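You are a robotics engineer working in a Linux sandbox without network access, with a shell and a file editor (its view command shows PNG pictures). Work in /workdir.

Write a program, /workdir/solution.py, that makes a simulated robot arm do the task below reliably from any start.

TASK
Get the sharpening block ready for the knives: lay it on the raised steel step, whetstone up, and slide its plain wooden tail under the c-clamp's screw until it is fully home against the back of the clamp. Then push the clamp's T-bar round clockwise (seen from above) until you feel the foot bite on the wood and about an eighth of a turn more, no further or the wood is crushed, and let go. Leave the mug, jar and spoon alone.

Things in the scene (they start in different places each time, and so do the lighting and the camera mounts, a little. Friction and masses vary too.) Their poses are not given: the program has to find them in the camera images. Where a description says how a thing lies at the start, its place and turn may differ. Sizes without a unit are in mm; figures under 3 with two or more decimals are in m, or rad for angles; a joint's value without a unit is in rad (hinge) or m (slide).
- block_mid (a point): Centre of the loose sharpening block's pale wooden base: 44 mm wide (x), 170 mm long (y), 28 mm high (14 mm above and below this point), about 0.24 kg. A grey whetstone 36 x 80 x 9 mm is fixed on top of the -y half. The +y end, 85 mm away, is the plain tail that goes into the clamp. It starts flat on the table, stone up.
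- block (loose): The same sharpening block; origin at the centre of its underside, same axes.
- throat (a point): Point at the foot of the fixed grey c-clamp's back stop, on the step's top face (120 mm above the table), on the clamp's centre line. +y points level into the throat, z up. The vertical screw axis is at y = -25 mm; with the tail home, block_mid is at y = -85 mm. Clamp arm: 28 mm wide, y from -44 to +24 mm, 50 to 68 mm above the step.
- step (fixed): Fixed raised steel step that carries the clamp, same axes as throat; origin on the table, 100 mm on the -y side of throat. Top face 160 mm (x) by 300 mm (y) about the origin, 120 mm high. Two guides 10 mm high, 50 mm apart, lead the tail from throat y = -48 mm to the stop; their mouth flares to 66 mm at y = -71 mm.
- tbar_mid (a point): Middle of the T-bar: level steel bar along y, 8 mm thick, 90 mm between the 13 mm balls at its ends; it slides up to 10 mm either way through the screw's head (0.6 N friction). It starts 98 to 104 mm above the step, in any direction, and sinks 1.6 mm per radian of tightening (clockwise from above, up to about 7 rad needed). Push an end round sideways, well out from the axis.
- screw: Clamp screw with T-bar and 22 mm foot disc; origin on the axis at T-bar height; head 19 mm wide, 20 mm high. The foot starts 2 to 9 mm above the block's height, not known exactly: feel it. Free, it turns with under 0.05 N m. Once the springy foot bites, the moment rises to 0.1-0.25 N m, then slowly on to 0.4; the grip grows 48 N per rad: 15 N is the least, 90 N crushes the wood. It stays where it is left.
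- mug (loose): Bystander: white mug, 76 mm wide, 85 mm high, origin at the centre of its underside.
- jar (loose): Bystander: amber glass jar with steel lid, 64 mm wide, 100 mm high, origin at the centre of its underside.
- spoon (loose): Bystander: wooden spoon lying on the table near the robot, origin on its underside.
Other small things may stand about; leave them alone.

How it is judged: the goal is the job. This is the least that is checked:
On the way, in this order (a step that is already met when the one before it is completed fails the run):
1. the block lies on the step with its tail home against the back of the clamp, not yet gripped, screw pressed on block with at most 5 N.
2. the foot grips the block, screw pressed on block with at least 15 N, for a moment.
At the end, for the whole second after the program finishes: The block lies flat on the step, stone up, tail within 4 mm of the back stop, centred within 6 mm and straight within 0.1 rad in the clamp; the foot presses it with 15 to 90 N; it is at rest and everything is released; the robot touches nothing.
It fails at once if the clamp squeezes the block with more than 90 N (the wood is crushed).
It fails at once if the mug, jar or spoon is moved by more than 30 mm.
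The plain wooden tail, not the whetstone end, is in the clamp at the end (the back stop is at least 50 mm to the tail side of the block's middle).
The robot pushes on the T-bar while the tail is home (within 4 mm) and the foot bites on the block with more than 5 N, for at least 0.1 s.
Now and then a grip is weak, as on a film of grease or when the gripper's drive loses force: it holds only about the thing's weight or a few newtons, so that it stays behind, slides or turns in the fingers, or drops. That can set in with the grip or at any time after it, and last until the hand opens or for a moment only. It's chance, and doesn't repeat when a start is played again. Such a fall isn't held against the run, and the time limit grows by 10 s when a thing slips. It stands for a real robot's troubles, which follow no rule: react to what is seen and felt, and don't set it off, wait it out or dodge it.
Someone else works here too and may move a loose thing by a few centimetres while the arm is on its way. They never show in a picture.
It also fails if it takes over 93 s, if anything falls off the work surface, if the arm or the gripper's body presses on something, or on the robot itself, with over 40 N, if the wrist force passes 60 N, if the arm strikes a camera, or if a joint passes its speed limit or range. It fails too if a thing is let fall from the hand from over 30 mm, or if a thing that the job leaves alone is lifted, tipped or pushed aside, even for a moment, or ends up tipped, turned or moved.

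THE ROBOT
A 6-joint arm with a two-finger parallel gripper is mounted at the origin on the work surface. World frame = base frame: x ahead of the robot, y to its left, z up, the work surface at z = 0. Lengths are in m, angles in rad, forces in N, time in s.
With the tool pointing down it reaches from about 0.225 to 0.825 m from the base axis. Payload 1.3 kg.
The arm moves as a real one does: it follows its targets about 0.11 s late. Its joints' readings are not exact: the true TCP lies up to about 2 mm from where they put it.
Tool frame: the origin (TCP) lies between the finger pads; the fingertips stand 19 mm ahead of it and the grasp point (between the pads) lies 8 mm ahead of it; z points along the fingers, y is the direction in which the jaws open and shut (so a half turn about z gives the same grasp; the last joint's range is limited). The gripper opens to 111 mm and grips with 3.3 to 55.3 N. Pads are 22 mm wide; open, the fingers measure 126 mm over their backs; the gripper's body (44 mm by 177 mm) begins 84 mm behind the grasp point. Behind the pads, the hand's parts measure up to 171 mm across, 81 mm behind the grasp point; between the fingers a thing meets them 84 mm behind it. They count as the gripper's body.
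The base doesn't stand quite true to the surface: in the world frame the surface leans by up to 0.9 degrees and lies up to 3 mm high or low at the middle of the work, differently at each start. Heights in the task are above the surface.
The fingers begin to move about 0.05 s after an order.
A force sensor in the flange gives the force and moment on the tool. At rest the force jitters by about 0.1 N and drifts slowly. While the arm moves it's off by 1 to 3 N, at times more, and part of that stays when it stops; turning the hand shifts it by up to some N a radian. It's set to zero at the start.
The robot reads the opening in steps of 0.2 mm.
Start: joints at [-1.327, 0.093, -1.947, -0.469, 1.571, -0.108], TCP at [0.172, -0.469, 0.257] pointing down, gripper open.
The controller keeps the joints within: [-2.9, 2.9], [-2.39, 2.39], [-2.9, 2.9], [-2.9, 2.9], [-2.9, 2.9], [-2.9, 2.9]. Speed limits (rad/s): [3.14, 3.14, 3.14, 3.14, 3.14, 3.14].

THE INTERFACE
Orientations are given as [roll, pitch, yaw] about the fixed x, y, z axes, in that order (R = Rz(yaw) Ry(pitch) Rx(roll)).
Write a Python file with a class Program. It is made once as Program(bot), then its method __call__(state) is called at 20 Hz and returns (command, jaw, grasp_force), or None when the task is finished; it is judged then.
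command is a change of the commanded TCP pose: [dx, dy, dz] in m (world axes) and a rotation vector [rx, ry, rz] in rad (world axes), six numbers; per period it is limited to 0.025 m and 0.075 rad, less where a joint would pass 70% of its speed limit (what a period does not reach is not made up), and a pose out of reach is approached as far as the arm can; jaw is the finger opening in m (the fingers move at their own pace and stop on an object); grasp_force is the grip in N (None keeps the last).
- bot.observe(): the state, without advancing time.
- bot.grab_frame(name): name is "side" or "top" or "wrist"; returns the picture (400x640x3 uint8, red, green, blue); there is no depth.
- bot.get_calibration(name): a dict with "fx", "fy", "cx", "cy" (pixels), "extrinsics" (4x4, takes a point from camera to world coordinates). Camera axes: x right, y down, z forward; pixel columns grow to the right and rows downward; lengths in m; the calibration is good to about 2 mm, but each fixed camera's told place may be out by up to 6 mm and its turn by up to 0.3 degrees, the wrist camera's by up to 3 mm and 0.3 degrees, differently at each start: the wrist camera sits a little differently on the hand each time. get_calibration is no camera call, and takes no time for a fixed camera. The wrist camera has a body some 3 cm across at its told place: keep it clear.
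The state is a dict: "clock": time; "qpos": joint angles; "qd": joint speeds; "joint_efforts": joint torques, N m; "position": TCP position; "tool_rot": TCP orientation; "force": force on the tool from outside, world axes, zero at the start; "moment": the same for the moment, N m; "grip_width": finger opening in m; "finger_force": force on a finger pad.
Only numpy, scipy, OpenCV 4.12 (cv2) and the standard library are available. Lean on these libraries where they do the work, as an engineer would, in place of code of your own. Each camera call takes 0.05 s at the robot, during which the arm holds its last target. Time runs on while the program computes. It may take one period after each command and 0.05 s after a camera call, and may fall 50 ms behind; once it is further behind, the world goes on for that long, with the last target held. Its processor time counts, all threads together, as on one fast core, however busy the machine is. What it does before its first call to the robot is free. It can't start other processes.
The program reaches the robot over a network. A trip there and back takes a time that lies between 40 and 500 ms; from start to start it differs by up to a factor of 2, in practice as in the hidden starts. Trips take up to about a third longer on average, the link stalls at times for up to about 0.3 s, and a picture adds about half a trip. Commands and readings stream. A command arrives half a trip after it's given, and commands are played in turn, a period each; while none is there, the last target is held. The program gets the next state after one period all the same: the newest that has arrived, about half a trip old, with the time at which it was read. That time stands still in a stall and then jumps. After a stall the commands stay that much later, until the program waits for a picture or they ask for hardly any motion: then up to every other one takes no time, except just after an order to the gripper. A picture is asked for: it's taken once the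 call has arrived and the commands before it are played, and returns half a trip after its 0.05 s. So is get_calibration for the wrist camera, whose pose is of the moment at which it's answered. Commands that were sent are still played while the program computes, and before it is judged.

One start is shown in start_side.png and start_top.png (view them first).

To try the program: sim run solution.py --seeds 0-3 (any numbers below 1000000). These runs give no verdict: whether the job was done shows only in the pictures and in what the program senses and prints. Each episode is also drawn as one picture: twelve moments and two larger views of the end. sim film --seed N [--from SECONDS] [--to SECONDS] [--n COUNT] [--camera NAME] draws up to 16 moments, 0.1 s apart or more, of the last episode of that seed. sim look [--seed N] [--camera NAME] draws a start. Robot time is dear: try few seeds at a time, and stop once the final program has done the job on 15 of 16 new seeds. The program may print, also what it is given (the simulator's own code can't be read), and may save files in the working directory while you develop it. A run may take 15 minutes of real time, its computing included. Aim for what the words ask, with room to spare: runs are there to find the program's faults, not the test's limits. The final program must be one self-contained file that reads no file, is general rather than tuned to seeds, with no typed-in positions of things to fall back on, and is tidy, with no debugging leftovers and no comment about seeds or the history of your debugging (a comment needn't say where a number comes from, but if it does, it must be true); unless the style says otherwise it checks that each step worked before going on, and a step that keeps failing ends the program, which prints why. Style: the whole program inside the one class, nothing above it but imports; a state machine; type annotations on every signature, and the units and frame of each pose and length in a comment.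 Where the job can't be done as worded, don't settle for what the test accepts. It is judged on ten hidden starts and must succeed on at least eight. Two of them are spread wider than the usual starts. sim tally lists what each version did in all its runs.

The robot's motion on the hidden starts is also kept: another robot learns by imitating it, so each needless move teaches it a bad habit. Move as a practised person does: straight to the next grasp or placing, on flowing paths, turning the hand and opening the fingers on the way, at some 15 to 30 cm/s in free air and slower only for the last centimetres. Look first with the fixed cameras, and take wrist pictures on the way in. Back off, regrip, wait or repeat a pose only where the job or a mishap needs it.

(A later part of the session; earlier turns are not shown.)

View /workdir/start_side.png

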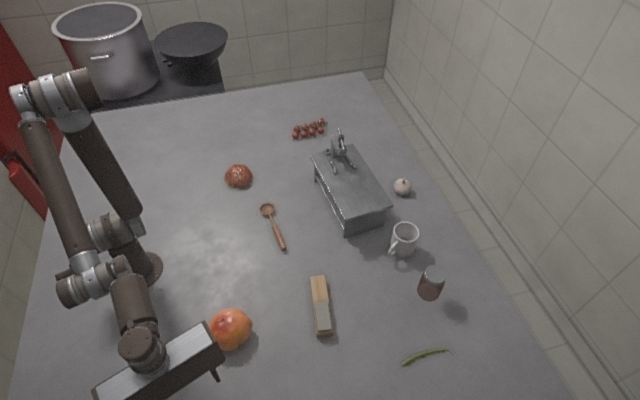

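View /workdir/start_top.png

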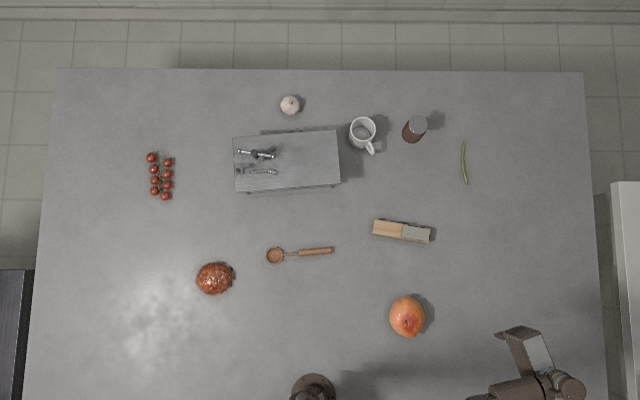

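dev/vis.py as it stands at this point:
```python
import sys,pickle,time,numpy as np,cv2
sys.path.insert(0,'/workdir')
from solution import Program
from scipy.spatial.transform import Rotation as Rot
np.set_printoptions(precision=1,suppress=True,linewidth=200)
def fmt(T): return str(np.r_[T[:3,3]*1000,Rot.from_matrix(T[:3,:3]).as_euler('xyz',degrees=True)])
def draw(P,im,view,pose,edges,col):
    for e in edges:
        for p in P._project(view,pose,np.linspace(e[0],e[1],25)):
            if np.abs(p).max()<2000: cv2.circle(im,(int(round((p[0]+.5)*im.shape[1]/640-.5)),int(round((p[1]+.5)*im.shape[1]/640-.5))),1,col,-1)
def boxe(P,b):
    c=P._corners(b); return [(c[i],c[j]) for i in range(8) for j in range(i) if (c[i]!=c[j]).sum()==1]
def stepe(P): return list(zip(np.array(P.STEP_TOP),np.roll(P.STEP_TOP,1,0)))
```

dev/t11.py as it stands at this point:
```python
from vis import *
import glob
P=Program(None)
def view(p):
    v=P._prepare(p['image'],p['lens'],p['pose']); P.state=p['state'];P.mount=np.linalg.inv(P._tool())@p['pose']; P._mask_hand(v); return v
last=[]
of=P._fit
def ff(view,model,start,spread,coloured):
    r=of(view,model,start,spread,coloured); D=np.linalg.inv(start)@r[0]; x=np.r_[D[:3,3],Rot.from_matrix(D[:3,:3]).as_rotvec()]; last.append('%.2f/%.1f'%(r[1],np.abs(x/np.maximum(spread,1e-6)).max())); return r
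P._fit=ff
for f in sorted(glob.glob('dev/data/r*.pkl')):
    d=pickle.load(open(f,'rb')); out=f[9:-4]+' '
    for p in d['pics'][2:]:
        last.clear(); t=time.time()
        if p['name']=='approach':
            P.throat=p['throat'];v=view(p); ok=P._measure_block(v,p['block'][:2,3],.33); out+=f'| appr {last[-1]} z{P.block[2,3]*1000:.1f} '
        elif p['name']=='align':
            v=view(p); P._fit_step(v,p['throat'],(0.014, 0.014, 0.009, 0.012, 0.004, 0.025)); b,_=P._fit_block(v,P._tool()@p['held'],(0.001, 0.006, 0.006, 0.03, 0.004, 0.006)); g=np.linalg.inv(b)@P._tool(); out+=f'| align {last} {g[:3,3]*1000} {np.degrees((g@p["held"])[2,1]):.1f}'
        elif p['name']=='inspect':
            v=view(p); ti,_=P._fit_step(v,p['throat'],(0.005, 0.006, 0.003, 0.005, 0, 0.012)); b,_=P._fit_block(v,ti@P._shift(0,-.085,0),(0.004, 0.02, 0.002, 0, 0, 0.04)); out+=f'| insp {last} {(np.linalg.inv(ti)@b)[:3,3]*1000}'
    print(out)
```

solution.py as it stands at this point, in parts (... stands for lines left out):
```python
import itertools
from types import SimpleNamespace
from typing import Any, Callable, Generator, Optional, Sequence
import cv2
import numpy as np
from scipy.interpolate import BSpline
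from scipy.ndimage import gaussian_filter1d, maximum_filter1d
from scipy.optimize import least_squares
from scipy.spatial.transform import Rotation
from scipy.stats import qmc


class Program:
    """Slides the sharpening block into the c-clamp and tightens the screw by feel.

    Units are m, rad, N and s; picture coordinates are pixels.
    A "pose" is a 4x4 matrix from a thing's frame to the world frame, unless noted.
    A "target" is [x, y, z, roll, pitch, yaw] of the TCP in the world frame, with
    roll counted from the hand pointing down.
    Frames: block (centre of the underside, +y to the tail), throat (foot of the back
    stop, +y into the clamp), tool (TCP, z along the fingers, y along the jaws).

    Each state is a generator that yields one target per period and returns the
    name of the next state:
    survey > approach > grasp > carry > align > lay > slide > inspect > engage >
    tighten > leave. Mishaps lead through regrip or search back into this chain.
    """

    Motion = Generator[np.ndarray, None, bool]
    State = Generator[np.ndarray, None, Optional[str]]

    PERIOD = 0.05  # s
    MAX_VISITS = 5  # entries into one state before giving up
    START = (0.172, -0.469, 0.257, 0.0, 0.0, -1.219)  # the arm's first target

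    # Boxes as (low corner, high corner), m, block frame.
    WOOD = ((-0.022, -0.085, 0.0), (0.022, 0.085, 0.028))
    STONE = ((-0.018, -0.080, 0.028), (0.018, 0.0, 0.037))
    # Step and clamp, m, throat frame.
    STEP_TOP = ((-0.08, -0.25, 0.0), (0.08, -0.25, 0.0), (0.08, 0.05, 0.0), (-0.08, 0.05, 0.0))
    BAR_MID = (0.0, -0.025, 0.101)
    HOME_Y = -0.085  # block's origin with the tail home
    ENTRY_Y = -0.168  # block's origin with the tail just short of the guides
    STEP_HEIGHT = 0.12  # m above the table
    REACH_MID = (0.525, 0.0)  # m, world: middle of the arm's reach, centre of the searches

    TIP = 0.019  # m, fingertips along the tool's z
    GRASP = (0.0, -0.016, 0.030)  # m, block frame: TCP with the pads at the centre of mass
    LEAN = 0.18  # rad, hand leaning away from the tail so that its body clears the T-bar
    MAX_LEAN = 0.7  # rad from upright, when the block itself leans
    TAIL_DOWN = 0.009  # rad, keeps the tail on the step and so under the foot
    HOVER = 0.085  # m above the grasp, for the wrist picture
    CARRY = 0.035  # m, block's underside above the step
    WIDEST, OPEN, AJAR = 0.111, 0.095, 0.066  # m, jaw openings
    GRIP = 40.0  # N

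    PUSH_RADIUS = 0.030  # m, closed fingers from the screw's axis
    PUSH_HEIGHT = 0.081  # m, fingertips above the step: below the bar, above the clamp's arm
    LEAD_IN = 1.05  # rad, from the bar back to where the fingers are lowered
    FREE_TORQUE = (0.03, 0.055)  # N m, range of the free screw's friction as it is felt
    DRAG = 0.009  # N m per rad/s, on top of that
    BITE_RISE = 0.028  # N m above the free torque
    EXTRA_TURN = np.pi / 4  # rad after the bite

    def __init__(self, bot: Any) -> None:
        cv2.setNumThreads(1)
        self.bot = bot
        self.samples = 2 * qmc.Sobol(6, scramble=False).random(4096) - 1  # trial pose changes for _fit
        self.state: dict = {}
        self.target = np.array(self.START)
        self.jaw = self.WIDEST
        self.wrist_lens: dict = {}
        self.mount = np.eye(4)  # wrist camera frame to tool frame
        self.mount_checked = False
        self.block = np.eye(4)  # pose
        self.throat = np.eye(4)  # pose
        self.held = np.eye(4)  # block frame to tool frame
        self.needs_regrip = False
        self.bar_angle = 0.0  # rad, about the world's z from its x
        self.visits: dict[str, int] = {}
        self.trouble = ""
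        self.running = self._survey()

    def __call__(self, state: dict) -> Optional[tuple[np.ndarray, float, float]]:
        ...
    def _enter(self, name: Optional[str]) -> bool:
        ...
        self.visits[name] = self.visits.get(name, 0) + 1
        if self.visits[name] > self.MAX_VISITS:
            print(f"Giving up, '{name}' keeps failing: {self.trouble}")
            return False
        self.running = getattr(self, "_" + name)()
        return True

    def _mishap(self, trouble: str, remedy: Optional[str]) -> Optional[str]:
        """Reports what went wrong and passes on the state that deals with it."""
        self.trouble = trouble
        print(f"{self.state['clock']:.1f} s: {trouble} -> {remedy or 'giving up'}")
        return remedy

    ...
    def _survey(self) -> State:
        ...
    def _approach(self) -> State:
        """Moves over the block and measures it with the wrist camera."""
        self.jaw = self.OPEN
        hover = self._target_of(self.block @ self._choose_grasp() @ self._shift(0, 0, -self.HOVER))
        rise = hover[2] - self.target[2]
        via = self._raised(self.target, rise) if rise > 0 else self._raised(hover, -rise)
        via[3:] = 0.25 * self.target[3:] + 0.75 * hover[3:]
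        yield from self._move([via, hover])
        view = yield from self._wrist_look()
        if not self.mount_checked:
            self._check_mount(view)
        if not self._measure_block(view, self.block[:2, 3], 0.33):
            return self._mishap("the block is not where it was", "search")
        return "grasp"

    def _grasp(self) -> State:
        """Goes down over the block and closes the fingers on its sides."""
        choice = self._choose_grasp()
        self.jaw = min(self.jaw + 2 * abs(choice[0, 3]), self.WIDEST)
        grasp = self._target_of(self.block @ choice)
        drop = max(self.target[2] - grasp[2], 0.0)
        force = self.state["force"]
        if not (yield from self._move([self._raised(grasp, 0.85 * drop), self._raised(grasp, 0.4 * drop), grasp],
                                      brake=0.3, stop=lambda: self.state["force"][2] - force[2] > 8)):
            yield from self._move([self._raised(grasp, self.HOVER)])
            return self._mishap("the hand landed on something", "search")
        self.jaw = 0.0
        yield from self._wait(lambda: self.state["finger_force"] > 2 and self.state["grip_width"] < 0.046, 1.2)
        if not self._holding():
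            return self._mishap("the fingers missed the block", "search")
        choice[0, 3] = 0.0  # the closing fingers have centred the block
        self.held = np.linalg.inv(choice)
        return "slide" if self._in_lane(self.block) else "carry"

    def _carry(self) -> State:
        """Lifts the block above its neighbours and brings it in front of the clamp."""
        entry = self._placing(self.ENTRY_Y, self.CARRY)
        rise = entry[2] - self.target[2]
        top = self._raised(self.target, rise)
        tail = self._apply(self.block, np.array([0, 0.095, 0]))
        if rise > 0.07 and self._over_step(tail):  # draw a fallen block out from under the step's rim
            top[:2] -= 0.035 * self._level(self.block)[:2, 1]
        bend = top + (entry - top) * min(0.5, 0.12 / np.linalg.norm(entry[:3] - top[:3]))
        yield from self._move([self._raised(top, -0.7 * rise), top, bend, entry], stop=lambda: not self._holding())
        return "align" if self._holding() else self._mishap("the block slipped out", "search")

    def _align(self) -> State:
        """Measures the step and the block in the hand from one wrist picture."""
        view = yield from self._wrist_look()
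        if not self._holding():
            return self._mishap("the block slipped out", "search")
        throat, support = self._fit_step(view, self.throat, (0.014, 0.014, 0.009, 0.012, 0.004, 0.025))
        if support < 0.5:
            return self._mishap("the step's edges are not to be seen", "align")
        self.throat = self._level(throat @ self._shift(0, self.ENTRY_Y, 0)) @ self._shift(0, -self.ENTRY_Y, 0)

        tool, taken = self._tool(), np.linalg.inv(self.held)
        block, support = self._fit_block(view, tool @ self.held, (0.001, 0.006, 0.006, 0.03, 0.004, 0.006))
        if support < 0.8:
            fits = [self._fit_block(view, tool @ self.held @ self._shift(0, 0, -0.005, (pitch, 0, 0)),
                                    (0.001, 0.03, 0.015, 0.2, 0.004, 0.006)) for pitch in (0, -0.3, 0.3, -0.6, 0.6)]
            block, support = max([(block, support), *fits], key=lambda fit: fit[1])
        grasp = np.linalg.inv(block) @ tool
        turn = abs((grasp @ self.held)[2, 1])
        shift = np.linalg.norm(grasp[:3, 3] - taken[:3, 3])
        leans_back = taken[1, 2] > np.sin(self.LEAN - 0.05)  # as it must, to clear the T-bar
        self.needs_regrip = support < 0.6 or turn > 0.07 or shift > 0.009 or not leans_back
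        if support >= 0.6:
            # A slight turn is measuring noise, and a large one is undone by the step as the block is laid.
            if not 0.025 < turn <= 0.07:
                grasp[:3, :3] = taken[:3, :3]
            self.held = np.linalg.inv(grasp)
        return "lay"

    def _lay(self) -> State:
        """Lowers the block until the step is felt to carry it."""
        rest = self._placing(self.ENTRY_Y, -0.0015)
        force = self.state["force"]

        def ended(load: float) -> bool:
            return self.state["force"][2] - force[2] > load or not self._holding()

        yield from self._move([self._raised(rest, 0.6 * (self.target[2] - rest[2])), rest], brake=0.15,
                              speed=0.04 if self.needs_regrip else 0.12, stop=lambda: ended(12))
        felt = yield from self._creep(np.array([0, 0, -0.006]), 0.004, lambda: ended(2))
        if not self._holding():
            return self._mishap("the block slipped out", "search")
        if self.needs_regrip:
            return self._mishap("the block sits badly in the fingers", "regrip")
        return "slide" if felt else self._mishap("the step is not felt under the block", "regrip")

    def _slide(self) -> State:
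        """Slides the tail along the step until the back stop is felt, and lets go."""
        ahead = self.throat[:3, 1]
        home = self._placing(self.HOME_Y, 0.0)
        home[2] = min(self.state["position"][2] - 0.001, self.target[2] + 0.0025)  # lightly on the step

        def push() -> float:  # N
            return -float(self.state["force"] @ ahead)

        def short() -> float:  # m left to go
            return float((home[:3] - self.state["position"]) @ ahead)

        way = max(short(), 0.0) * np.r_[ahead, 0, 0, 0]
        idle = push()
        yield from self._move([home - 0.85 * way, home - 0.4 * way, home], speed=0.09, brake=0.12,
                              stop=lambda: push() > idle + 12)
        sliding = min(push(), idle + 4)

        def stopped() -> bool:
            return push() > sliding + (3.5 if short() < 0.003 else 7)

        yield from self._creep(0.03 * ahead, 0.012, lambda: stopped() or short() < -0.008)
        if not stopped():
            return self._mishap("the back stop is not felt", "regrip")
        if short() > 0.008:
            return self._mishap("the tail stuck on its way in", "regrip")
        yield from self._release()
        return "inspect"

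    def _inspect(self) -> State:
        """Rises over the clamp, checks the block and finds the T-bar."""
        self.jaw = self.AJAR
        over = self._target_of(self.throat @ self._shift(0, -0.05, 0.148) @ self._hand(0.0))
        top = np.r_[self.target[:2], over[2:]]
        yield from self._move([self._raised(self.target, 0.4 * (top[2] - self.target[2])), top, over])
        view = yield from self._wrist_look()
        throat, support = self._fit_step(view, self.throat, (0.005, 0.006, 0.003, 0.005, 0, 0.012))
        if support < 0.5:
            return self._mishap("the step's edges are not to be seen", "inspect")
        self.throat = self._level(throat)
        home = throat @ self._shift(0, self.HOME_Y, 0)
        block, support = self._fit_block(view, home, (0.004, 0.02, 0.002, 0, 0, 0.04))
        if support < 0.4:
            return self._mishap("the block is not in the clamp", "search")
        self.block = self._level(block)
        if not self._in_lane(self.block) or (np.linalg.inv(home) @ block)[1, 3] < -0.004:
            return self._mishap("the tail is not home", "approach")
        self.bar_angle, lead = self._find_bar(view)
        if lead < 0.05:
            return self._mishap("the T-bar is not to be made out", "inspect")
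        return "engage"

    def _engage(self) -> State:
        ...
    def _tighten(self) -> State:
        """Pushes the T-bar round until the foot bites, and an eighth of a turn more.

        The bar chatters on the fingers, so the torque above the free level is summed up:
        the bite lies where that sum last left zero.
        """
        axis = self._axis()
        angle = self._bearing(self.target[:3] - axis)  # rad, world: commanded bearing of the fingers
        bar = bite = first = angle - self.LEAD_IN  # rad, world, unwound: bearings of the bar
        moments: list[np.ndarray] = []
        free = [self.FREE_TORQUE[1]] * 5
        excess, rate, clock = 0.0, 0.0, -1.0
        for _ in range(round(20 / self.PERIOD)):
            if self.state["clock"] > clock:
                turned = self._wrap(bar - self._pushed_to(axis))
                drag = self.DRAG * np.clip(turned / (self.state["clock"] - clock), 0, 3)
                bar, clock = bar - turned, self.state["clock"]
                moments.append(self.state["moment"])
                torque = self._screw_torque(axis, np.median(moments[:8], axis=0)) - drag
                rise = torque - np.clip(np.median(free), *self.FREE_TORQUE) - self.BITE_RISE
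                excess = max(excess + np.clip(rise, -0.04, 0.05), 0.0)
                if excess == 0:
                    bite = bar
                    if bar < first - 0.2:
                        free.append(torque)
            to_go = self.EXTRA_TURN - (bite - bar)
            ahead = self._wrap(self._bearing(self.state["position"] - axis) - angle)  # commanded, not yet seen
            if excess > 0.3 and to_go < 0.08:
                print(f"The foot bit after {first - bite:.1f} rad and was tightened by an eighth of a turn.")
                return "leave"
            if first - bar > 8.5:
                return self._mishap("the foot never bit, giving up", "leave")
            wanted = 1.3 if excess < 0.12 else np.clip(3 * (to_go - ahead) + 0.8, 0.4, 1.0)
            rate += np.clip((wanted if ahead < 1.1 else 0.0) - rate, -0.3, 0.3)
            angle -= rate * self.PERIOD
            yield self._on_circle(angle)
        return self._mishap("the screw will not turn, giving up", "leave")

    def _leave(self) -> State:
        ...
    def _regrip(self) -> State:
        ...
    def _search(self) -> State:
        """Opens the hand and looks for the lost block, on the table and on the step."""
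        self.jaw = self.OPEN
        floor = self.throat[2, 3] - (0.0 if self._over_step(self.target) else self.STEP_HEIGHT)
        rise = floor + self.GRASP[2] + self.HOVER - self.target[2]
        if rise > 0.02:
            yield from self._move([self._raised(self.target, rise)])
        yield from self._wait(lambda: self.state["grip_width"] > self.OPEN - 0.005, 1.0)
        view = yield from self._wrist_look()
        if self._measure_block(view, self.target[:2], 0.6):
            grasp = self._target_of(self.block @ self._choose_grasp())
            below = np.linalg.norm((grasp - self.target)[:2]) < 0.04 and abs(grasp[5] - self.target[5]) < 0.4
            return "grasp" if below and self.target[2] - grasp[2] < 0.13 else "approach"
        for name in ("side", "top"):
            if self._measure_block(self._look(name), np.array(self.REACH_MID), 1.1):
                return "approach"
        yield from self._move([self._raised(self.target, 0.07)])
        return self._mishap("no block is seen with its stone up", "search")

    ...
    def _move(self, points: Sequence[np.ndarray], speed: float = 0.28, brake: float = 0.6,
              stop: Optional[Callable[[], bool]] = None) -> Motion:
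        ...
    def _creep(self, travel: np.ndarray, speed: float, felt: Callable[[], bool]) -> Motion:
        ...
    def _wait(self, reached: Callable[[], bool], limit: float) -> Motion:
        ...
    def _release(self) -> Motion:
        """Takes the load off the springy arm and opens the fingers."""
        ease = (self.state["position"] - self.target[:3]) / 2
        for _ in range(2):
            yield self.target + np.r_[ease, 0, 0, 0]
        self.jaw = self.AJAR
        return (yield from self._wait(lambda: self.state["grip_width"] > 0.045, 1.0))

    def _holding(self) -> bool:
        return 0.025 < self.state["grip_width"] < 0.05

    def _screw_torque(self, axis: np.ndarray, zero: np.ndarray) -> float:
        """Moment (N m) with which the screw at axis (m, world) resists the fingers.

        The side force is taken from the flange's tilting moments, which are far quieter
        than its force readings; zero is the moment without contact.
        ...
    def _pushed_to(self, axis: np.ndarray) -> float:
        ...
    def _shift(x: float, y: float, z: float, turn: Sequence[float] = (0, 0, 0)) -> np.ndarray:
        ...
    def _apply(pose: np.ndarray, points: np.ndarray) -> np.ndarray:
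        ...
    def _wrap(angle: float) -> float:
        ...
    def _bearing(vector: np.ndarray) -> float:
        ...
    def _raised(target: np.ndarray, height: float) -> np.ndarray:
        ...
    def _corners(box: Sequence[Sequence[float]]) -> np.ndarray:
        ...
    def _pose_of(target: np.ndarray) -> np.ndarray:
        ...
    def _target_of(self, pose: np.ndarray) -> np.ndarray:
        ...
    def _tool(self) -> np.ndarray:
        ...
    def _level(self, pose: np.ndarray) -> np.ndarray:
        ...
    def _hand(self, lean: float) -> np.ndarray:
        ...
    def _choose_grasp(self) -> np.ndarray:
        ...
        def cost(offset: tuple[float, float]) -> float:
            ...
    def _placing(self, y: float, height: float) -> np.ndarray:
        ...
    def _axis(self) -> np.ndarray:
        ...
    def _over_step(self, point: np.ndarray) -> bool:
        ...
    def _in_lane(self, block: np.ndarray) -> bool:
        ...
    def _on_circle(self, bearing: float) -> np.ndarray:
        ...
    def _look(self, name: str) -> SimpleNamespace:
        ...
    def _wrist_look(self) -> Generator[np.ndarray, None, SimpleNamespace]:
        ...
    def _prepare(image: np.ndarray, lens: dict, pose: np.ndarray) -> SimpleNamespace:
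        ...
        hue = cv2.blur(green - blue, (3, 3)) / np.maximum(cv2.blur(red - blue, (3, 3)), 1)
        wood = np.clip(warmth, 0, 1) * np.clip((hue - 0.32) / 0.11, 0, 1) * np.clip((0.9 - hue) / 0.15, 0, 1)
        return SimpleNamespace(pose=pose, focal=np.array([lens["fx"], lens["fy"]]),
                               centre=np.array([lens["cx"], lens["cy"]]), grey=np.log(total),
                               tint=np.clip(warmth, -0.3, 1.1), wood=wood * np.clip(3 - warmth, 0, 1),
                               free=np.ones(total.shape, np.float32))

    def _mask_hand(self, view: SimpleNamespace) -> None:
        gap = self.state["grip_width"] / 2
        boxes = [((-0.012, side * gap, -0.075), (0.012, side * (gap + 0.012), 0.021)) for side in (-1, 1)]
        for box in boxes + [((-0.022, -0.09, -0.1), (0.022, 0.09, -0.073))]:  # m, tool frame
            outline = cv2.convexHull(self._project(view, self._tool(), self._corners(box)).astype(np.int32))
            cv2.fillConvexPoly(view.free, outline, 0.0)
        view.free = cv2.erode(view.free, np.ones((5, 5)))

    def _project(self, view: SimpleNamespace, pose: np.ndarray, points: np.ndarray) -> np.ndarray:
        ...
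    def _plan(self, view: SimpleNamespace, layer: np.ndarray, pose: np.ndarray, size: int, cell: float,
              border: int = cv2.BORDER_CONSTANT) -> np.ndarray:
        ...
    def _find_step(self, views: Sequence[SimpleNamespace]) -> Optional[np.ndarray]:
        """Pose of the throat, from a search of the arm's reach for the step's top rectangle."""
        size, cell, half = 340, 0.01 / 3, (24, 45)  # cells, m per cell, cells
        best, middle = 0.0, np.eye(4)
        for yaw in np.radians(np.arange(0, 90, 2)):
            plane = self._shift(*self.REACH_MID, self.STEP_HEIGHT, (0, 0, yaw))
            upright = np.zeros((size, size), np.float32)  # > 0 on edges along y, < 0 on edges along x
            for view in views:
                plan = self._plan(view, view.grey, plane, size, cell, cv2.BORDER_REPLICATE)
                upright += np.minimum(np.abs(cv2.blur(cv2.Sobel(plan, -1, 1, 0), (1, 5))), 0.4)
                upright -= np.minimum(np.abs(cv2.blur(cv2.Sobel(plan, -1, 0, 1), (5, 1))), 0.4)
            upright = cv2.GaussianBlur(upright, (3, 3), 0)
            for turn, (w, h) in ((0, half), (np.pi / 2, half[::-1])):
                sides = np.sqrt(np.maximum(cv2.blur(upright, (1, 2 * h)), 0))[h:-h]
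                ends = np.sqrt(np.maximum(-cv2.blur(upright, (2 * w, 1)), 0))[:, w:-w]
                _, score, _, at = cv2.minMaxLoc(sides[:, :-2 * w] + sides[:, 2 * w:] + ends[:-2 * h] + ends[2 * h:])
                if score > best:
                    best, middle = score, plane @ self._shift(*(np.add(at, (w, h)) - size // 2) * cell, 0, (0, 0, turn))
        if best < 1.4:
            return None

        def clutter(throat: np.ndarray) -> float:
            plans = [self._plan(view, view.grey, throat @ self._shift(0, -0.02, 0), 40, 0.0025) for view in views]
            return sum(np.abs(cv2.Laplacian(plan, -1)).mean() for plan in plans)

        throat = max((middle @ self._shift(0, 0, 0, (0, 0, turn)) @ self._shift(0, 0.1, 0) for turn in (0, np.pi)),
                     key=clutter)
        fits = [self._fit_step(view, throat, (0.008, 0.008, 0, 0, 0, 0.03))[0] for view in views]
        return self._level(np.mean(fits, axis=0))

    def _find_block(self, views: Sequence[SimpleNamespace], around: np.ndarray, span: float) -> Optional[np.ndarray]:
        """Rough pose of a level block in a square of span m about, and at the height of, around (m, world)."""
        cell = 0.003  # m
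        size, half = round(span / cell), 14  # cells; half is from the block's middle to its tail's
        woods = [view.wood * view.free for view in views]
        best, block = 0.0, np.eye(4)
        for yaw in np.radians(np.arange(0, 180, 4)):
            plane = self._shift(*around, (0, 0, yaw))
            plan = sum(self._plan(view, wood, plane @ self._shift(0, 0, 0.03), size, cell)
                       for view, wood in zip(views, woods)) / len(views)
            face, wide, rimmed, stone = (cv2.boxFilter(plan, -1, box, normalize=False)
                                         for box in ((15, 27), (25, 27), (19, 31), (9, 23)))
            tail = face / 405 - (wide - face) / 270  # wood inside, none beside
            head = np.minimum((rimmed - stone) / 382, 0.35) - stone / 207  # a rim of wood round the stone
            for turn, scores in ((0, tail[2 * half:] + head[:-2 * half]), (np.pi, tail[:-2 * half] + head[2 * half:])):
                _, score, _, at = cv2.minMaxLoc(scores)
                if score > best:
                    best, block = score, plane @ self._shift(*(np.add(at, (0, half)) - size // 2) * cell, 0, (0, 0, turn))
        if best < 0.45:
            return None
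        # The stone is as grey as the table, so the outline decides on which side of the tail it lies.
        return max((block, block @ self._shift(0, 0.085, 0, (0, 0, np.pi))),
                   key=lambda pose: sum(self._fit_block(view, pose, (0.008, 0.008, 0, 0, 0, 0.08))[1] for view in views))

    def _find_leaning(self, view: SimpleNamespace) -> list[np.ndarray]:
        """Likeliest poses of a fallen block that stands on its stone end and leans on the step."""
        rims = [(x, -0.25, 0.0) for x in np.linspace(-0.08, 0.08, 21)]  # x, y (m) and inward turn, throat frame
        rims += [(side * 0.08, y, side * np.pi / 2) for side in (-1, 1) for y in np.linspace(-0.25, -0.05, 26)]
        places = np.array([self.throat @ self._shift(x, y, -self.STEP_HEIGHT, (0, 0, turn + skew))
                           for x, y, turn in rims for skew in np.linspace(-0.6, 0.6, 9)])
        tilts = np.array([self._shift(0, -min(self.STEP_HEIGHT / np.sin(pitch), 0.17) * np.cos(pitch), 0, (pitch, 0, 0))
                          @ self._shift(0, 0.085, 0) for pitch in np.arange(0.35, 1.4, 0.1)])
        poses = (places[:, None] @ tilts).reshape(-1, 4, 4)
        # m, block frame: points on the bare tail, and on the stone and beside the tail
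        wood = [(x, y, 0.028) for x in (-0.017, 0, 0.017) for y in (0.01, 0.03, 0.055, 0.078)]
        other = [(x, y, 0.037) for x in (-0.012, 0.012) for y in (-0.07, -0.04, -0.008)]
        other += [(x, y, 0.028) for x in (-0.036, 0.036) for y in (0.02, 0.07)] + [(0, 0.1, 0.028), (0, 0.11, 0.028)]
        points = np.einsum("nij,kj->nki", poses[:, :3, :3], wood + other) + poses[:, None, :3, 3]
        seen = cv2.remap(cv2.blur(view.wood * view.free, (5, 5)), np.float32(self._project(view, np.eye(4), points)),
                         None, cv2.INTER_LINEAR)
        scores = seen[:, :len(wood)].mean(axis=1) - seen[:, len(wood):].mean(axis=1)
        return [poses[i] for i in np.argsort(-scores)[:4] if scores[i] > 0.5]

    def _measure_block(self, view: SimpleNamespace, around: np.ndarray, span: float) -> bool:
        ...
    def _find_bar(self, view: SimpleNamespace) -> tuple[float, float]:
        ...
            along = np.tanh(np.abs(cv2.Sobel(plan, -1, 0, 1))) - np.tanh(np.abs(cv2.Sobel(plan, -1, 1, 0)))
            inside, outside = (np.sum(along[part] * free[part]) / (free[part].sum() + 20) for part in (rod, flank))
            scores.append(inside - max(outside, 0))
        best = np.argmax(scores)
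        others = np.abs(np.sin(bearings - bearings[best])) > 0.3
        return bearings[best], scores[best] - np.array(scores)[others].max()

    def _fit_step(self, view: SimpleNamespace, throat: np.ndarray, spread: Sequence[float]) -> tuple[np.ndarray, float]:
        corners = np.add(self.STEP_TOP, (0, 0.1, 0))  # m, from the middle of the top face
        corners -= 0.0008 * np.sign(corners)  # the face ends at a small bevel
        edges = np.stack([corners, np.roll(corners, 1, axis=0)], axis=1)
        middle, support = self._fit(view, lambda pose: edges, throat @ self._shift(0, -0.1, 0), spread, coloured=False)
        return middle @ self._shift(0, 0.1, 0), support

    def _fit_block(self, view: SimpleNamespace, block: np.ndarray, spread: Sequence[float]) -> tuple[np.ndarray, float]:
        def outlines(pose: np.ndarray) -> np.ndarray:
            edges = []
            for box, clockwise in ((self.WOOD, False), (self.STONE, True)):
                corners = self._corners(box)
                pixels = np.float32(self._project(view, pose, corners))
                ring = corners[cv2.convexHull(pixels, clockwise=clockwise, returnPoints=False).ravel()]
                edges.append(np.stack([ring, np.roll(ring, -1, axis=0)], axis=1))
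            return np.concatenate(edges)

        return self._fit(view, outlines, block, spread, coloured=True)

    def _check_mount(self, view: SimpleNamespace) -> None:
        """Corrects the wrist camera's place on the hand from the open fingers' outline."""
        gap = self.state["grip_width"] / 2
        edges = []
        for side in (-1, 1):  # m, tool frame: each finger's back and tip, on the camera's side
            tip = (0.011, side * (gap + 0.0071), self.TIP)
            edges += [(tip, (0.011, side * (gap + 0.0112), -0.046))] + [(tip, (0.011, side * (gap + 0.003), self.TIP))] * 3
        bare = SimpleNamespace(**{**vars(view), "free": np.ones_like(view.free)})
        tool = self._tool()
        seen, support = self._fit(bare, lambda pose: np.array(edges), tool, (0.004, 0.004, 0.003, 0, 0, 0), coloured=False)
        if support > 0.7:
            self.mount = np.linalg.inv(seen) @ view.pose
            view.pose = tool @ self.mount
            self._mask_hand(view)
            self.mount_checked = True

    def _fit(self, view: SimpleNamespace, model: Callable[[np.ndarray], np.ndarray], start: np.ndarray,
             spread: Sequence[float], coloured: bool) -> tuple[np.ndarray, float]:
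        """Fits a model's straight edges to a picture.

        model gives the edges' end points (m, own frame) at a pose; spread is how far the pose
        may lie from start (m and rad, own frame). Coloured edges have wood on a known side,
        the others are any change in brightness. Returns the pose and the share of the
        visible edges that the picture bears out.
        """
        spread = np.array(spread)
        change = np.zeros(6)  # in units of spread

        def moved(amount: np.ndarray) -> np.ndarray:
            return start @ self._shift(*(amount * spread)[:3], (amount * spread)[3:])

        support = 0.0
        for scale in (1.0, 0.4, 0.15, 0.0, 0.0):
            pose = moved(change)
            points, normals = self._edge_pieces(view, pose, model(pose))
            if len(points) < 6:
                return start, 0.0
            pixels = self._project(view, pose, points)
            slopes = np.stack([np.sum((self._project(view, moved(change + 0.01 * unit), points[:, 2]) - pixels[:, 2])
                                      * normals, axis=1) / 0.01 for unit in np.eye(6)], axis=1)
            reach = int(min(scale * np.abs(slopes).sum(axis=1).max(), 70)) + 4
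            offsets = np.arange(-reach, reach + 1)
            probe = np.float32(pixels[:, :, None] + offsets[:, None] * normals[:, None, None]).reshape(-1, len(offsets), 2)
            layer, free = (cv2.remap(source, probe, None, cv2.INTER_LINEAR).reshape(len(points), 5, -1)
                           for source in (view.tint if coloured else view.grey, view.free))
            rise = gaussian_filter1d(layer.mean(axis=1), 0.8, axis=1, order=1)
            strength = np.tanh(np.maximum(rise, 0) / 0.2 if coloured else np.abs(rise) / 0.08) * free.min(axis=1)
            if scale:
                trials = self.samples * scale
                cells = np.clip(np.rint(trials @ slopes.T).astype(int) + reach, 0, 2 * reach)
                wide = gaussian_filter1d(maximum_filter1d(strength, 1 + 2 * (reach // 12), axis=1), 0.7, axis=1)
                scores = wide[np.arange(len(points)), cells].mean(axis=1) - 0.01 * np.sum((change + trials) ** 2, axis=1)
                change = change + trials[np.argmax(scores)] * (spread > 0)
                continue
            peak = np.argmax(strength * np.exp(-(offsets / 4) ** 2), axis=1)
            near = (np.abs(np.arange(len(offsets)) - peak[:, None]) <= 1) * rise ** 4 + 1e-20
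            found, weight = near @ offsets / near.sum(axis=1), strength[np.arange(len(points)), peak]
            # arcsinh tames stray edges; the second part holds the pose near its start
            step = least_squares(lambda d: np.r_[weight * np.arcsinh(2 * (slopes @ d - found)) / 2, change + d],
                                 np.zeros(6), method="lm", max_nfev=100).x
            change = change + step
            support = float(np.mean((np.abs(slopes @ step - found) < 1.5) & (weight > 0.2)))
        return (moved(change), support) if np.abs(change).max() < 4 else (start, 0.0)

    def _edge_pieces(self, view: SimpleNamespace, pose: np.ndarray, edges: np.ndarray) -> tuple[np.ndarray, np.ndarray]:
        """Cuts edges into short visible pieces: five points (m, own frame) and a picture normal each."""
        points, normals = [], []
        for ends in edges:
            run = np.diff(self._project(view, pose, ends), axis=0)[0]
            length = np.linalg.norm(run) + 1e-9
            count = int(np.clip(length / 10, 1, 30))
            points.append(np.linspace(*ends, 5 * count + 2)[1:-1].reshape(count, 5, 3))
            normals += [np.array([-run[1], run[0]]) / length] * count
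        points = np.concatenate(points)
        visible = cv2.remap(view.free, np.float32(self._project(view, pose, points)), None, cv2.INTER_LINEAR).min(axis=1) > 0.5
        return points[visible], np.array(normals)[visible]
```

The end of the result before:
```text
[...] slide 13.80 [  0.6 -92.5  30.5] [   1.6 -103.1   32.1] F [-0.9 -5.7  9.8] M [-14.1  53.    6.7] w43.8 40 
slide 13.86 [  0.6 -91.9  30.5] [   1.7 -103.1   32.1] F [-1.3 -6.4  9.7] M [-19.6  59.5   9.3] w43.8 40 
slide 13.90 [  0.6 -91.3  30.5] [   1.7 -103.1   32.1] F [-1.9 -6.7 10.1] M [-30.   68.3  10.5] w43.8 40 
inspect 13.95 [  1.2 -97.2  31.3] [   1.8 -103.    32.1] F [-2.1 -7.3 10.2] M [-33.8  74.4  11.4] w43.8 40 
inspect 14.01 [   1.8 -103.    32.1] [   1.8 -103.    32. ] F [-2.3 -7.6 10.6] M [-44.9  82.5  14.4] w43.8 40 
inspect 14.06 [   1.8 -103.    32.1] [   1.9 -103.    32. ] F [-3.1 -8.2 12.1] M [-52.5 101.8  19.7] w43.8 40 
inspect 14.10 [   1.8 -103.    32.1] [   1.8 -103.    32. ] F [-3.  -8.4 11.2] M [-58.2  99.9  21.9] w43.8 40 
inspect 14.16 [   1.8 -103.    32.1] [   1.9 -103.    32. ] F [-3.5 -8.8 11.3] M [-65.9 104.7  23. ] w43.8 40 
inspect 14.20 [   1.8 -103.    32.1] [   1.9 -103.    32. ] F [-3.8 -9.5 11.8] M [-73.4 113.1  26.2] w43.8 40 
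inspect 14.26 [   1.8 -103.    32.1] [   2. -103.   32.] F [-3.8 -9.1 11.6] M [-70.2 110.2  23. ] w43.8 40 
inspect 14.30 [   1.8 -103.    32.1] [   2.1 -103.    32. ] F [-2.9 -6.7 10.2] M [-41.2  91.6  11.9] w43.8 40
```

```bash
cd /workdir; python3 - <<'E'
s=open('solution.py').read()
def rep(a,b,n=1):
    global s
    assert s.count(a)==n,(a,s.count(a)); s=s.replace(a,b)
rep('''    def __init__(self, bot''','''    # How far a pose may lie from its guess: x, y, z in m and turns about them in rad, own frame.
    STEP_FROM_AFAR = (0.008, 0.008, 0, 0, 0, 0.03)
    STEP_FIRST_VISIT = (0.014, 0.014, 0.009, 0.012, 0.004, 0.025)
    STEP_REVISIT = (0.005, 0.006, 0.003, 0.005, 0, 0.012)
    BLOCK_FROM_AFAR = (0.008, 0.008, 0, 0, 0, 0.08)
    BLOCK_LYING = (0.005, 0.006, 0.009, 0.015, 0.01, 0.04)
    BLOCK_LEANING = (0.008, 0.012, 0.012, 0.08, 0.15, 0.12)
    BLOCK_HELD = (0.001, 0.006, 0.006, 0.03, 0.004, 0.006)
    BLOCK_SLIPPED = (0.001, 0.03, 0.015, 0.2, 0.004, 0.006)
    BLOCK_RELEASED = (0.005, 0.03, 0.008, 0.03, 0.01, 0.05)
    BLOCK_HOME = (0.004, 0.02, 0.002, 0, 0, 0.04)
    FINGERS_SEEN = (0.004, 0.004, 0.003, 0, 0, 0)

    def __init__(self, bot''')
head,tail=s.split("    def __init__(self, bot")
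import re
for name,val in re.findall(r"    ((?:STEP|BLOCK|FINGERS)_[A-Z_]+) = (\(0\.0\d+, .*\))\n",head):
    assert tail.count(val)==1,(name,tail.count(val)); tail=tail.replace(val,"self."+name)
s=head+"    def __init__(self, bot"+tail
rep("""    Units are m, rad, N and s; picture coordinates are pixels.
""","""    Units are m, rad, N and s, and pixels in pictures; heights are along the world's z.
""")
rep("    Frames: block","    A \"view\" is a picture with its camera's pose and lens (see _prepare).\n    Frames: block")
rep("# the arm's first target","# target (m, rad, world) at which the arm starts")
rep("    STEP_HEIGHT = 0.12  # m above the table","\n    STEP_HEIGHT = 0.12  # m above the table")
rep("self.block = np.eye(4)  # pose","self.block = np.eye(4)  # block frame to world frame")
rep("self.throat = np.eye(4)  # pose","self.throat = np.eye(4)  # throat frame to world frame")
rep("self.target = np.array(self.START)","self.target = np.array(self.START)  # as last commanded")
rep("self.jaw = self.WIDEST\n","self.jaw = self.WIDEST  # m, as last commanded\n")
rep("{remedy or 'giving up'}","{remedy}"); rep("remedy: Optional[str]) -> Optional[str]:","remedy: str) -> str:")
rep("        rise = hover[2] - self.target[2]\n","        rise = hover[2] - self.target[2]  # m; the way across is made at the greater height\n")
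rep("drop = max(self.target[2] - grasp[2], 0.0)","drop = max(self.target[2] - grasp[2], 0.0)  # m")
rep("rise = entry[2] - self.target[2]","rise = entry[2] - self.target[2]  # m")
rep("np.array([0, 0.095, 0]))","np.array([0, 0.095, 0]))  # m, world: just beyond the tail")
rep("grasp = np.linalg.inv(block) @ tool\n        turn = abs((grasp @ self.held)[2, 1])\n        shift = np.linalg.norm(grasp[:3, 3] - taken[:3, 3])",
    "grasp = np.linalg.inv(block) @ tool  # tool frame to block frame, as seen\n        turn = abs((grasp @ self.held)[2, 1])  # rad, in the fingers\n        shift = np.linalg.norm(grasp[:3, 3] - taken[:3, 3])  # m, in the fingers")
rep("        tool, taken = self._tool(), np.linalg.inv(self.held)\n","        tool = self._tool()\n        taken = np.linalg.inv(self.held)  # tool frame to block frame, as grasped\n")
rep("rest = self._placing(self.ENTRY_Y, -0.0015)","rest = self._placing(self.ENTRY_Y, -0.0015)  # pressing a little")
rep("def ended(load: float) -> bool:","def ended(load: float) -> bool:  # load in N")
rep("ahead = self.throat[:3, 1]","ahead = self.throat[:3, 1]  # world direction into the clamp")
rep('''        over = self._target_of(self.throat @ self._shift(0, -0.05, 0.148) @ self._hand(0.0))''','''        over = self._target_of(self.throat @ self._shift(*self.LOOKOUT) @ self._hand(0.0))''')
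rep("    PUSH_RADIUS =","    LOOKOUT = (0.0, -0.05, 0.148)  # m, throat frame: TCP with the T-bar in sight\n    PUSH_RADIUS =")
rep("excess, rate, clock = 0.0, 0.0, -1.0","excess, rate, clock = 0.0, 0.0, -1.0  # N m summed over readings, rad/s, s")
rep("rise = floor + self.GRASP[2] + self.HOVER - self.target[2]","rise = floor + self.GRASP[2] + self.HOVER - self.target[2]  # m")
rep("self._over_step(self.target) else self.STEP_HEIGHT)","self._over_step(self.target) else self.STEP_HEIGHT)  # m, world")
rep('''        tilts = np.array([self._shift(0, -min(self.STEP_HEIGHT / np.sin(pitch), 0.17) * np.cos(pitch), 0, (pitch, 0, 0))
                          @ self._shift(0, 0.085, 0) for pitch in np.arange(0.35, 1.4, 0.1)])
''','''        pitches = np.arange(0.35, 1.4, 0.1)  # rad
        feet = np.minimum(self.STEP_HEIGHT / np.sin(pitches), 0.17) * np.cos(pitches)  # m out from the rim
        tilts = np.array([self._shift(0, -foot, 0, (pitch, 0, 0)) @ self._shift(0, 0.085, 0)
                          for foot, pitch in zip(feet, pitches)])
''')
rep('''                    best, middle = score, plane @ self._shift(*(np.add(at, (w, h)) - size // 2) * cell, 0, (0, 0, turn))
''','''                    offset = (np.add(at, (w, h)) - size // 2) * cell  # m, in the plane
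                    best, middle = score, plane @ self._shift(*offset, 0, (0, 0, turn))
''')
rep('''            for turn, scores in ((0, tail[2 * half:] + head[:-2 * half]), (np.pi, tail[:-2 * half] + head[2 * half:])):
''','''            for turn, scores in ((0, tail[2 * half:] + head[:-2 * half]),
                                 (np.pi, tail[:-2 * half] + head[2 * half:])):
''')
rep('''                    best, block = score, plane @ self._shift(*(np.add(at, (0, half)) - size // 2) * cell, 0, (0, 0, turn))
''','''                    offset = (np.add(at, (0, half)) - size // 2) * cell  # m, in the plane
                    best, block = score, plane @ self._shift(*offset, 0, (0, 0, turn))
''')
rep("        def clutter(throat: np.ndarray) -> float:\n","        def clutter(throat: np.ndarray) -> float:  # the clamp marks one end of the step\n")
rep('''    def _fit_step(self, view: SimpleNamespace, throat: np.ndarray, spread: Sequence[float]) -> tuple[np.ndarray, float]:
''','''    def _fit_step(self, view: SimpleNamespace, throat: np.ndarray, spread: Sequence[float]) -> Fit:
        """Refines the throat's pose on the edges of the step's top."""
''')
rep('''    def _fit_block(self, view: SimpleNamespace, block: np.ndarray, spread: Sequence[float]) -> tuple[np.ndarray, float]:
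''','''    def _fit_block(self, view: SimpleNamespace, block: np.ndarray, spread: Sequence[float]) -> Fit:
        """Refines the block's pose on the outlines of the wood and of the stone within it."""

''')
rep("coloured: bool) -> tuple[np.ndarray, float]:","coloured: bool) -> Fit:")
rep("    State = Generator[np.ndarray, None, Optional[str]]\n","    State = Generator[np.ndarray, None, Optional[str]]\n    Fit = tuple[np.ndarray, float]  # a pose and the share of its edges that a picture bears out\n")
rep('''        the others are any change in brightness. Returns the pose and the share of the
        visible edges that the picture bears out.
''','''        the others are any change in brightness. Three ever narrower searches among trial
        poses are followed by two least-squares steps.
''')
rep('''            edges += [(tip, (0.011, side * (gap + 0.0112), -0.046))] + [(tip, (0.011, side * (gap + 0.003), self.TIP))] * 3
''','''            edges += [(tip, (0.011, side * (gap + 0.0112), -0.046))]
            edges += [(tip, (0.011, side * (gap + 0.003), self.TIP))] * 3  # short, so weighted up
''')
rep('''            probe = np.float32(pixels[:, :, None] + offsets[:, None] * normals[:, None, None]).reshape(-1, len(offsets), 2)
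''','''            probe = np.float32(pixels[:, :, None] + offsets[:, None] * normals[:, None, None])
            probe = probe.reshape(-1, len(offsets), 2)
''')
rep('''                scores = wide[np.arange(len(points)), cells].mean(axis=1) - 0.01 * np.sum((change + trials) ** 2, axis=1)
''','''                scores = wide[np.arange(len(points)), cells].mean(axis=1)
                scores -= 0.01 * np.sum((change + trials) ** 2, axis=1)
''')
rep('''        visible = cv2.remap(view.free, np.float32(self._project(view, pose, points)), None, cv2.INTER_LINEAR).min(axis=1) > 0.5
''','''        pixels = np.float32(self._project(view, pose, points))
        visible = cv2.remap(view.free, pixels, None, cv2.INTER_LINEAR).min(axis=1) > 0.5
''')
rep('''    def _edge_pieces(self, view: SimpleNamespace, pose: np.ndarray, edges: np.ndarray) -> tuple[np.ndarray, np.ndarray]:''','''    def _edge_pieces(self, view: SimpleNamespace, pose: np.ndarray,
                     edges: np.ndarray) -> tuple[np.ndarray, np.ndarray]:''')
rep('''    def _mask_hand(self, view: SimpleNamespace) -> None:
''','''    def _mask_hand(self, view: SimpleNamespace) -> None:
        """Marks the pixels of a wrist view that the fingers and the gripper's body cover."""
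''')
rep('''    def _holding(self) -> bool:
''','''    def _holding(self) -> bool:
        """Whether the jaw opening (m) fits the wood or the stone."""
''')
rep("        support = 0.0\n        for scale","        support = 0.0\n        for scale")
open('solution.py','w').write(s)
E
awk 'length>120{print FILENAME":"NR}' solution.py; wc -l solution.py
cat > dev/t13.py <<'E'
from vis import *
import glob
P=Program(None)
S=[(f,[(d[c][0],d[c][1]) for c in('top','side')]) for f in sorted(glob.glob('dev/data/s*.pkl')) for d in [pickle.load(open(f,'rb'))]]
S+=[(f,[(p['image'],p['lens']) for p in pickle.load(open(f,'rb'))['pics'][:2]]) for f in sorted(glob.glob('dev/data/r2?.pkl'))]
for f,ims in S:
    t=time.time(); vs=[P._prepare(i,c,c['extrinsics']) for i,c in ims]; th=P._find_step(vs); b=P._find_block(vs,np.r_[P.REACH_MID,0],1.1); t=time.time()-t
    cl=[sum(np.abs(cv2.Laplacian(P._plan(v,v.grey,T@P._shift(0,-.02,0),40,.0025),-1)).mean() for v in vs) for T in(th,th@P._shift(0,-.2,0,(0,0,np.pi)))]
    su=[sum(P._fit_block(v,T,P.BLOCK_FROM_AFAR)[1] for v in vs) for T in(b,b@P._shift(0,.085,0,(0,0,np.pi)))]
    print(f[9:-4],fmt(th),'%.1f'%(cl[0]/cl[1]),fmt(b),'%.2f %.2f'%tuple(su),'%.2f'%t)
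E
python3 dev/t13.py; python3 dev/t11.py | cut -c1-170
```

```text
836 solution.py
s0 [535.5 205.6 120.    0.    0.  -13.8] 5.2 [ 581.4 -190.2    0.     0.     0.    20. ] 1.18 0.64 0.35
s1 [455.6 263.1 120.    0.    0.   12.7] 5.6 [ 409.1 -149.4    0.     0.     0.     4. ] 1.55 0.65 0.34
s10 [531.7 119.8 120.    0.    0.  -10.2] 4.4 [ 536.  -321.4    0.     0.     0.    16. ] 1.19 0.59 0.34
s11 [484.3 315.5 120.    0.    0.  -13.4] 4.4 [ 546.4 -130.3    0.     0.     0.   -12. ] 1.10 0.47 0.32
s12 [634.1 165.8 120.    0.    0.   -9.3] 4.9 [ 423.6 -203.4    0.     0.     0.    -4. ] 1.18 0.59 0.32
s13 [618.3 281.7 120.    0.    0.   -7.1] 6.7 [ 581.5 -315.5    0.     0.     0.   -28. ] 1.50 0.77 0.32
s14 [532.  248.4 120.    0.    0.   10.3] 6.5 [ 405.4 -151.8    0.     0.     0.    24. ] 1.36 0.71 0.31
s15 [545.5 259.7 120.    0.    0.  -13.3] 6.1 [ 534.1 -345.2    0.     0.     0.     4. ] 1.28 0.73 0.33
s16 [478.6 243.7 120.    0.    0.   -4.2] 3.7 [ 500.7 -257.9    0.     0.     0.    20. ] 1.28 0.59 0.33
s17 [557.5 291.  120.    0.    0.   -3.9] 4.0 [ 406.4 -298.4    0.     0.     0.     8. ] 1.35 0.64 0.31
s18 [676.  194.7 120.    0.    0.  -12. ] 5.2 [ 582. -234.    0.    0.    0.    0.] 1.05 0.50 0.33
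s19 [599.2 138.6 120.    0.    0.  -12.5] 4.2 [ 602.4 -270.9    0.     0.     0.     8. ] 1.36 0.68 0.33
s2 [673.  225.  120.    0.    0.  -11.9] 6.8 [ 432.8 -333.9    0.     0.     0.   -40. ] 1.15 0.55 0.32
s3 [470.3 204.6 120.    0.    0.    2.2] 6.4 [ 372. -228.    0.    0.    0.    0.] 1.09 0.64 0.33
s4 [649.1 302.9 120.    0.    0.  -12.2] 4.5 [ 484.7 -330.1    0.     0.     0.   -20. ] 1.24 0.68 0.31
s5 [672.8 178.2 120.    0.    0.   -7.4] 4.8 [ 562.9 -176.6    0.     0.     0.   -20. ] 1.18 0.52 0.32
s6 [561.1 282.8 120.    0.    0.   -3.7] 4.7 [ 548.2 -222.7    0.     0.     0.   -12. ] 1.00 0.59 0.35
s7 [633.8 158.2 120.    0.    0.   -7.6] 6.1 [ 517.4 -223.8    0.     0.     0.    16. ] 1.27 0.77 0.33
s8 [570.9 165.6 120.    0.    0.    8. ] 3.8 [ 522.7 -247.4    0.     0.     0.    -4. ] 1.09 0.59 0.34
s9 [647.8 112.  120.    0.    0.    8. ] 4.6 [ 544.1 -118.6    0.     0.     0.    12. ] 1.27 0.62 0.33
r20 [469.7 163.6 120.    0.    0.    0.7] 5.3 [ 452.6 -193.3    0.     0.     0.    12. ] 1.18 0.55 0.33
r21 [536.1 262.1 120.    0.    0.  -11.9] 5.3 [ 508.3 -291.5    0.     0.     0.    -8. ] 1.41 0.68 0.32
r22 [602.1 261.2 120.    0.    0.    4.2] 7.2 [ 506.2 -149.6    0.     0.     0.    24. ] 1.23 0.77 0.31
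r23 [598.6 266.7 120.    0.    0.  -11.3] 5.6 [ 551.1 -166.2    0.     0.     0.    12. ] 1.32 0.71 0.30
r24 [655.7 215.6 120.    0.    0.    0.2] 8.3 [ 417.3 -260.9    0.     0.     0.   -20. ] 1.11 0.55 0.30
r25 [481.3 215.8 120.    0.    0.   -3.9] 4.7 [ 354.7 -327.9    0.     0.     0.    -4. ] 1.28 0.68 0.30
r0 | appr 0.94/0.5 z2.1 | align ['1.00/1.1', '0.97/0.1'] [  0.  -15.4  29.3] -0.2| insp ['0.92/0.5', '0.88/0.8'] [  2.2 -86.6   1.7]
r1 | appr 0.89/0.4 z2.6 | align ['1.00/0.9', '0.90/0.9'] [ -0.2 -16.9  28.7] 0.3| insp ['0.96/0.6', '0.81/0.5'] [  1.7 -86.2   1.1]
r13 | appr 0.99/1.0 z-1.9 | align ['1.00/0.3', '0.97/0.3'] [  0.1 -17.6  30.5] 0.4| insp ['0.94/0.5', '0.93/0.8'] [  3.3 -86.1   1.1]
r14 | appr 0.98/0.7 z-2.4 | align ['1.00/0.2', '1.00/0.4'] [  0.  -16.6  29.6] 0.8| insp ['0.92/0.4', '0.84/0.5'] [  2.2 -86.7   0.5]
r2 | appr 0.93/0.5 z-3.0 | align ['1.00/1.2', '0.99/0.3'] [  0.2 -15.7  30.4] -0.2| insp ['0.96/0.7', '0.93/1.0'] [  2.7 -87.1   2. ]| appr 0.94/0.6 z119.3 | insp ['0.98/
r20 | appr 0.99/1.1 z2.1 | appr 0.99/0.7 z2.6 | align ['0.84/0.4', '1.00/0.7'] [  0.3 -16.   31.5] 1.3| insp ['0.98/0.5', '0.92/0.3'] [  0.1 -86.5   0.6]
r21 | appr 0.94/0.7 z2.2 | appr 0.96/0.6 z1.9 | align ['1.00/0.3', '0.90/0.6'] [ -0.1 -17.3  30.9] 0.4| insp ['0.92/0.3', '0.86/0.7'] [  2.8 -86.6   0.6]
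r22 | appr 0.75/1.1 z0.1 | align ['0.87/0.3', '0.09/0.3'] [  0.3 -15.9  30.1] -0.0| appr 0.88/1.1 z118.6 | align ['1.00/0.3', '0.94/0.7'] [ -0.1 -18.3  33.3] 0.3| insp ['
r23 | appr 0.87/0.8 z5.5 | align ['0.91/0.4', '0.17/1.3'] [-0.  -7.3 34. ] -1.6| insp ['0.96/0.8', '0.90/0.5'] [  1.1 -87.7   1.1]
r24 | appr 0.92/0.7 z-4.3 | appr 0.83/0.4 z0.8 | align ['0.84/0.8', '1.00/0.9'] [ -0.3 -14.6  34.1] 0.1| insp ['0.94/0.5', '0.94/0.6'] [  0.9 -87.1   1.3]
r25 | appr 0.76/0.9 z4.9 
r3 | appr 0.89/0.6 z-3.0 | align ['1.00/0.7', '0.93/0.6'] [  0.2 -16.5  32.5] 0.1| insp ['0.98/0.8', '0.86/0.6'] [  1.  -86.1   1.2]
r4 | appr 0.99/0.9 z2.0 | align ['0.92/0.6', '0.99/0.7'] [  0.1 -17.5  31.5] 1.2| insp ['0.94/0.6', '0.80/0.8'] [  3.2 -84.9   1.1]
r5 | appr 0.83/0.4 z-2.8 | align ['1.00/1.2', '0.97/1.1'] [ -0.  -15.5  35.6] -0.3| insp ['0.92/0.6', '0.92/0.8'] [  2.1 -86.6   1.6]
r7 | appr 0.93/0.4 z1.3 | align ['0.97/0.9', '0.89/0.5'] [ -0.2 -16.3  31.6] -0.8| insp ['0.98/0.4', '0.84/0.5'] [  1.8 -88.5   0.8]
r9 | appr 0.94/0.7 z2.7 | align ['1.00/0.5', '1.00/0.6'] [  0.1 -54.2  33. ] 0.7| insp ['0.92/0.6', '0.93/0.7'] [  3.  -85.2   0.8]
```

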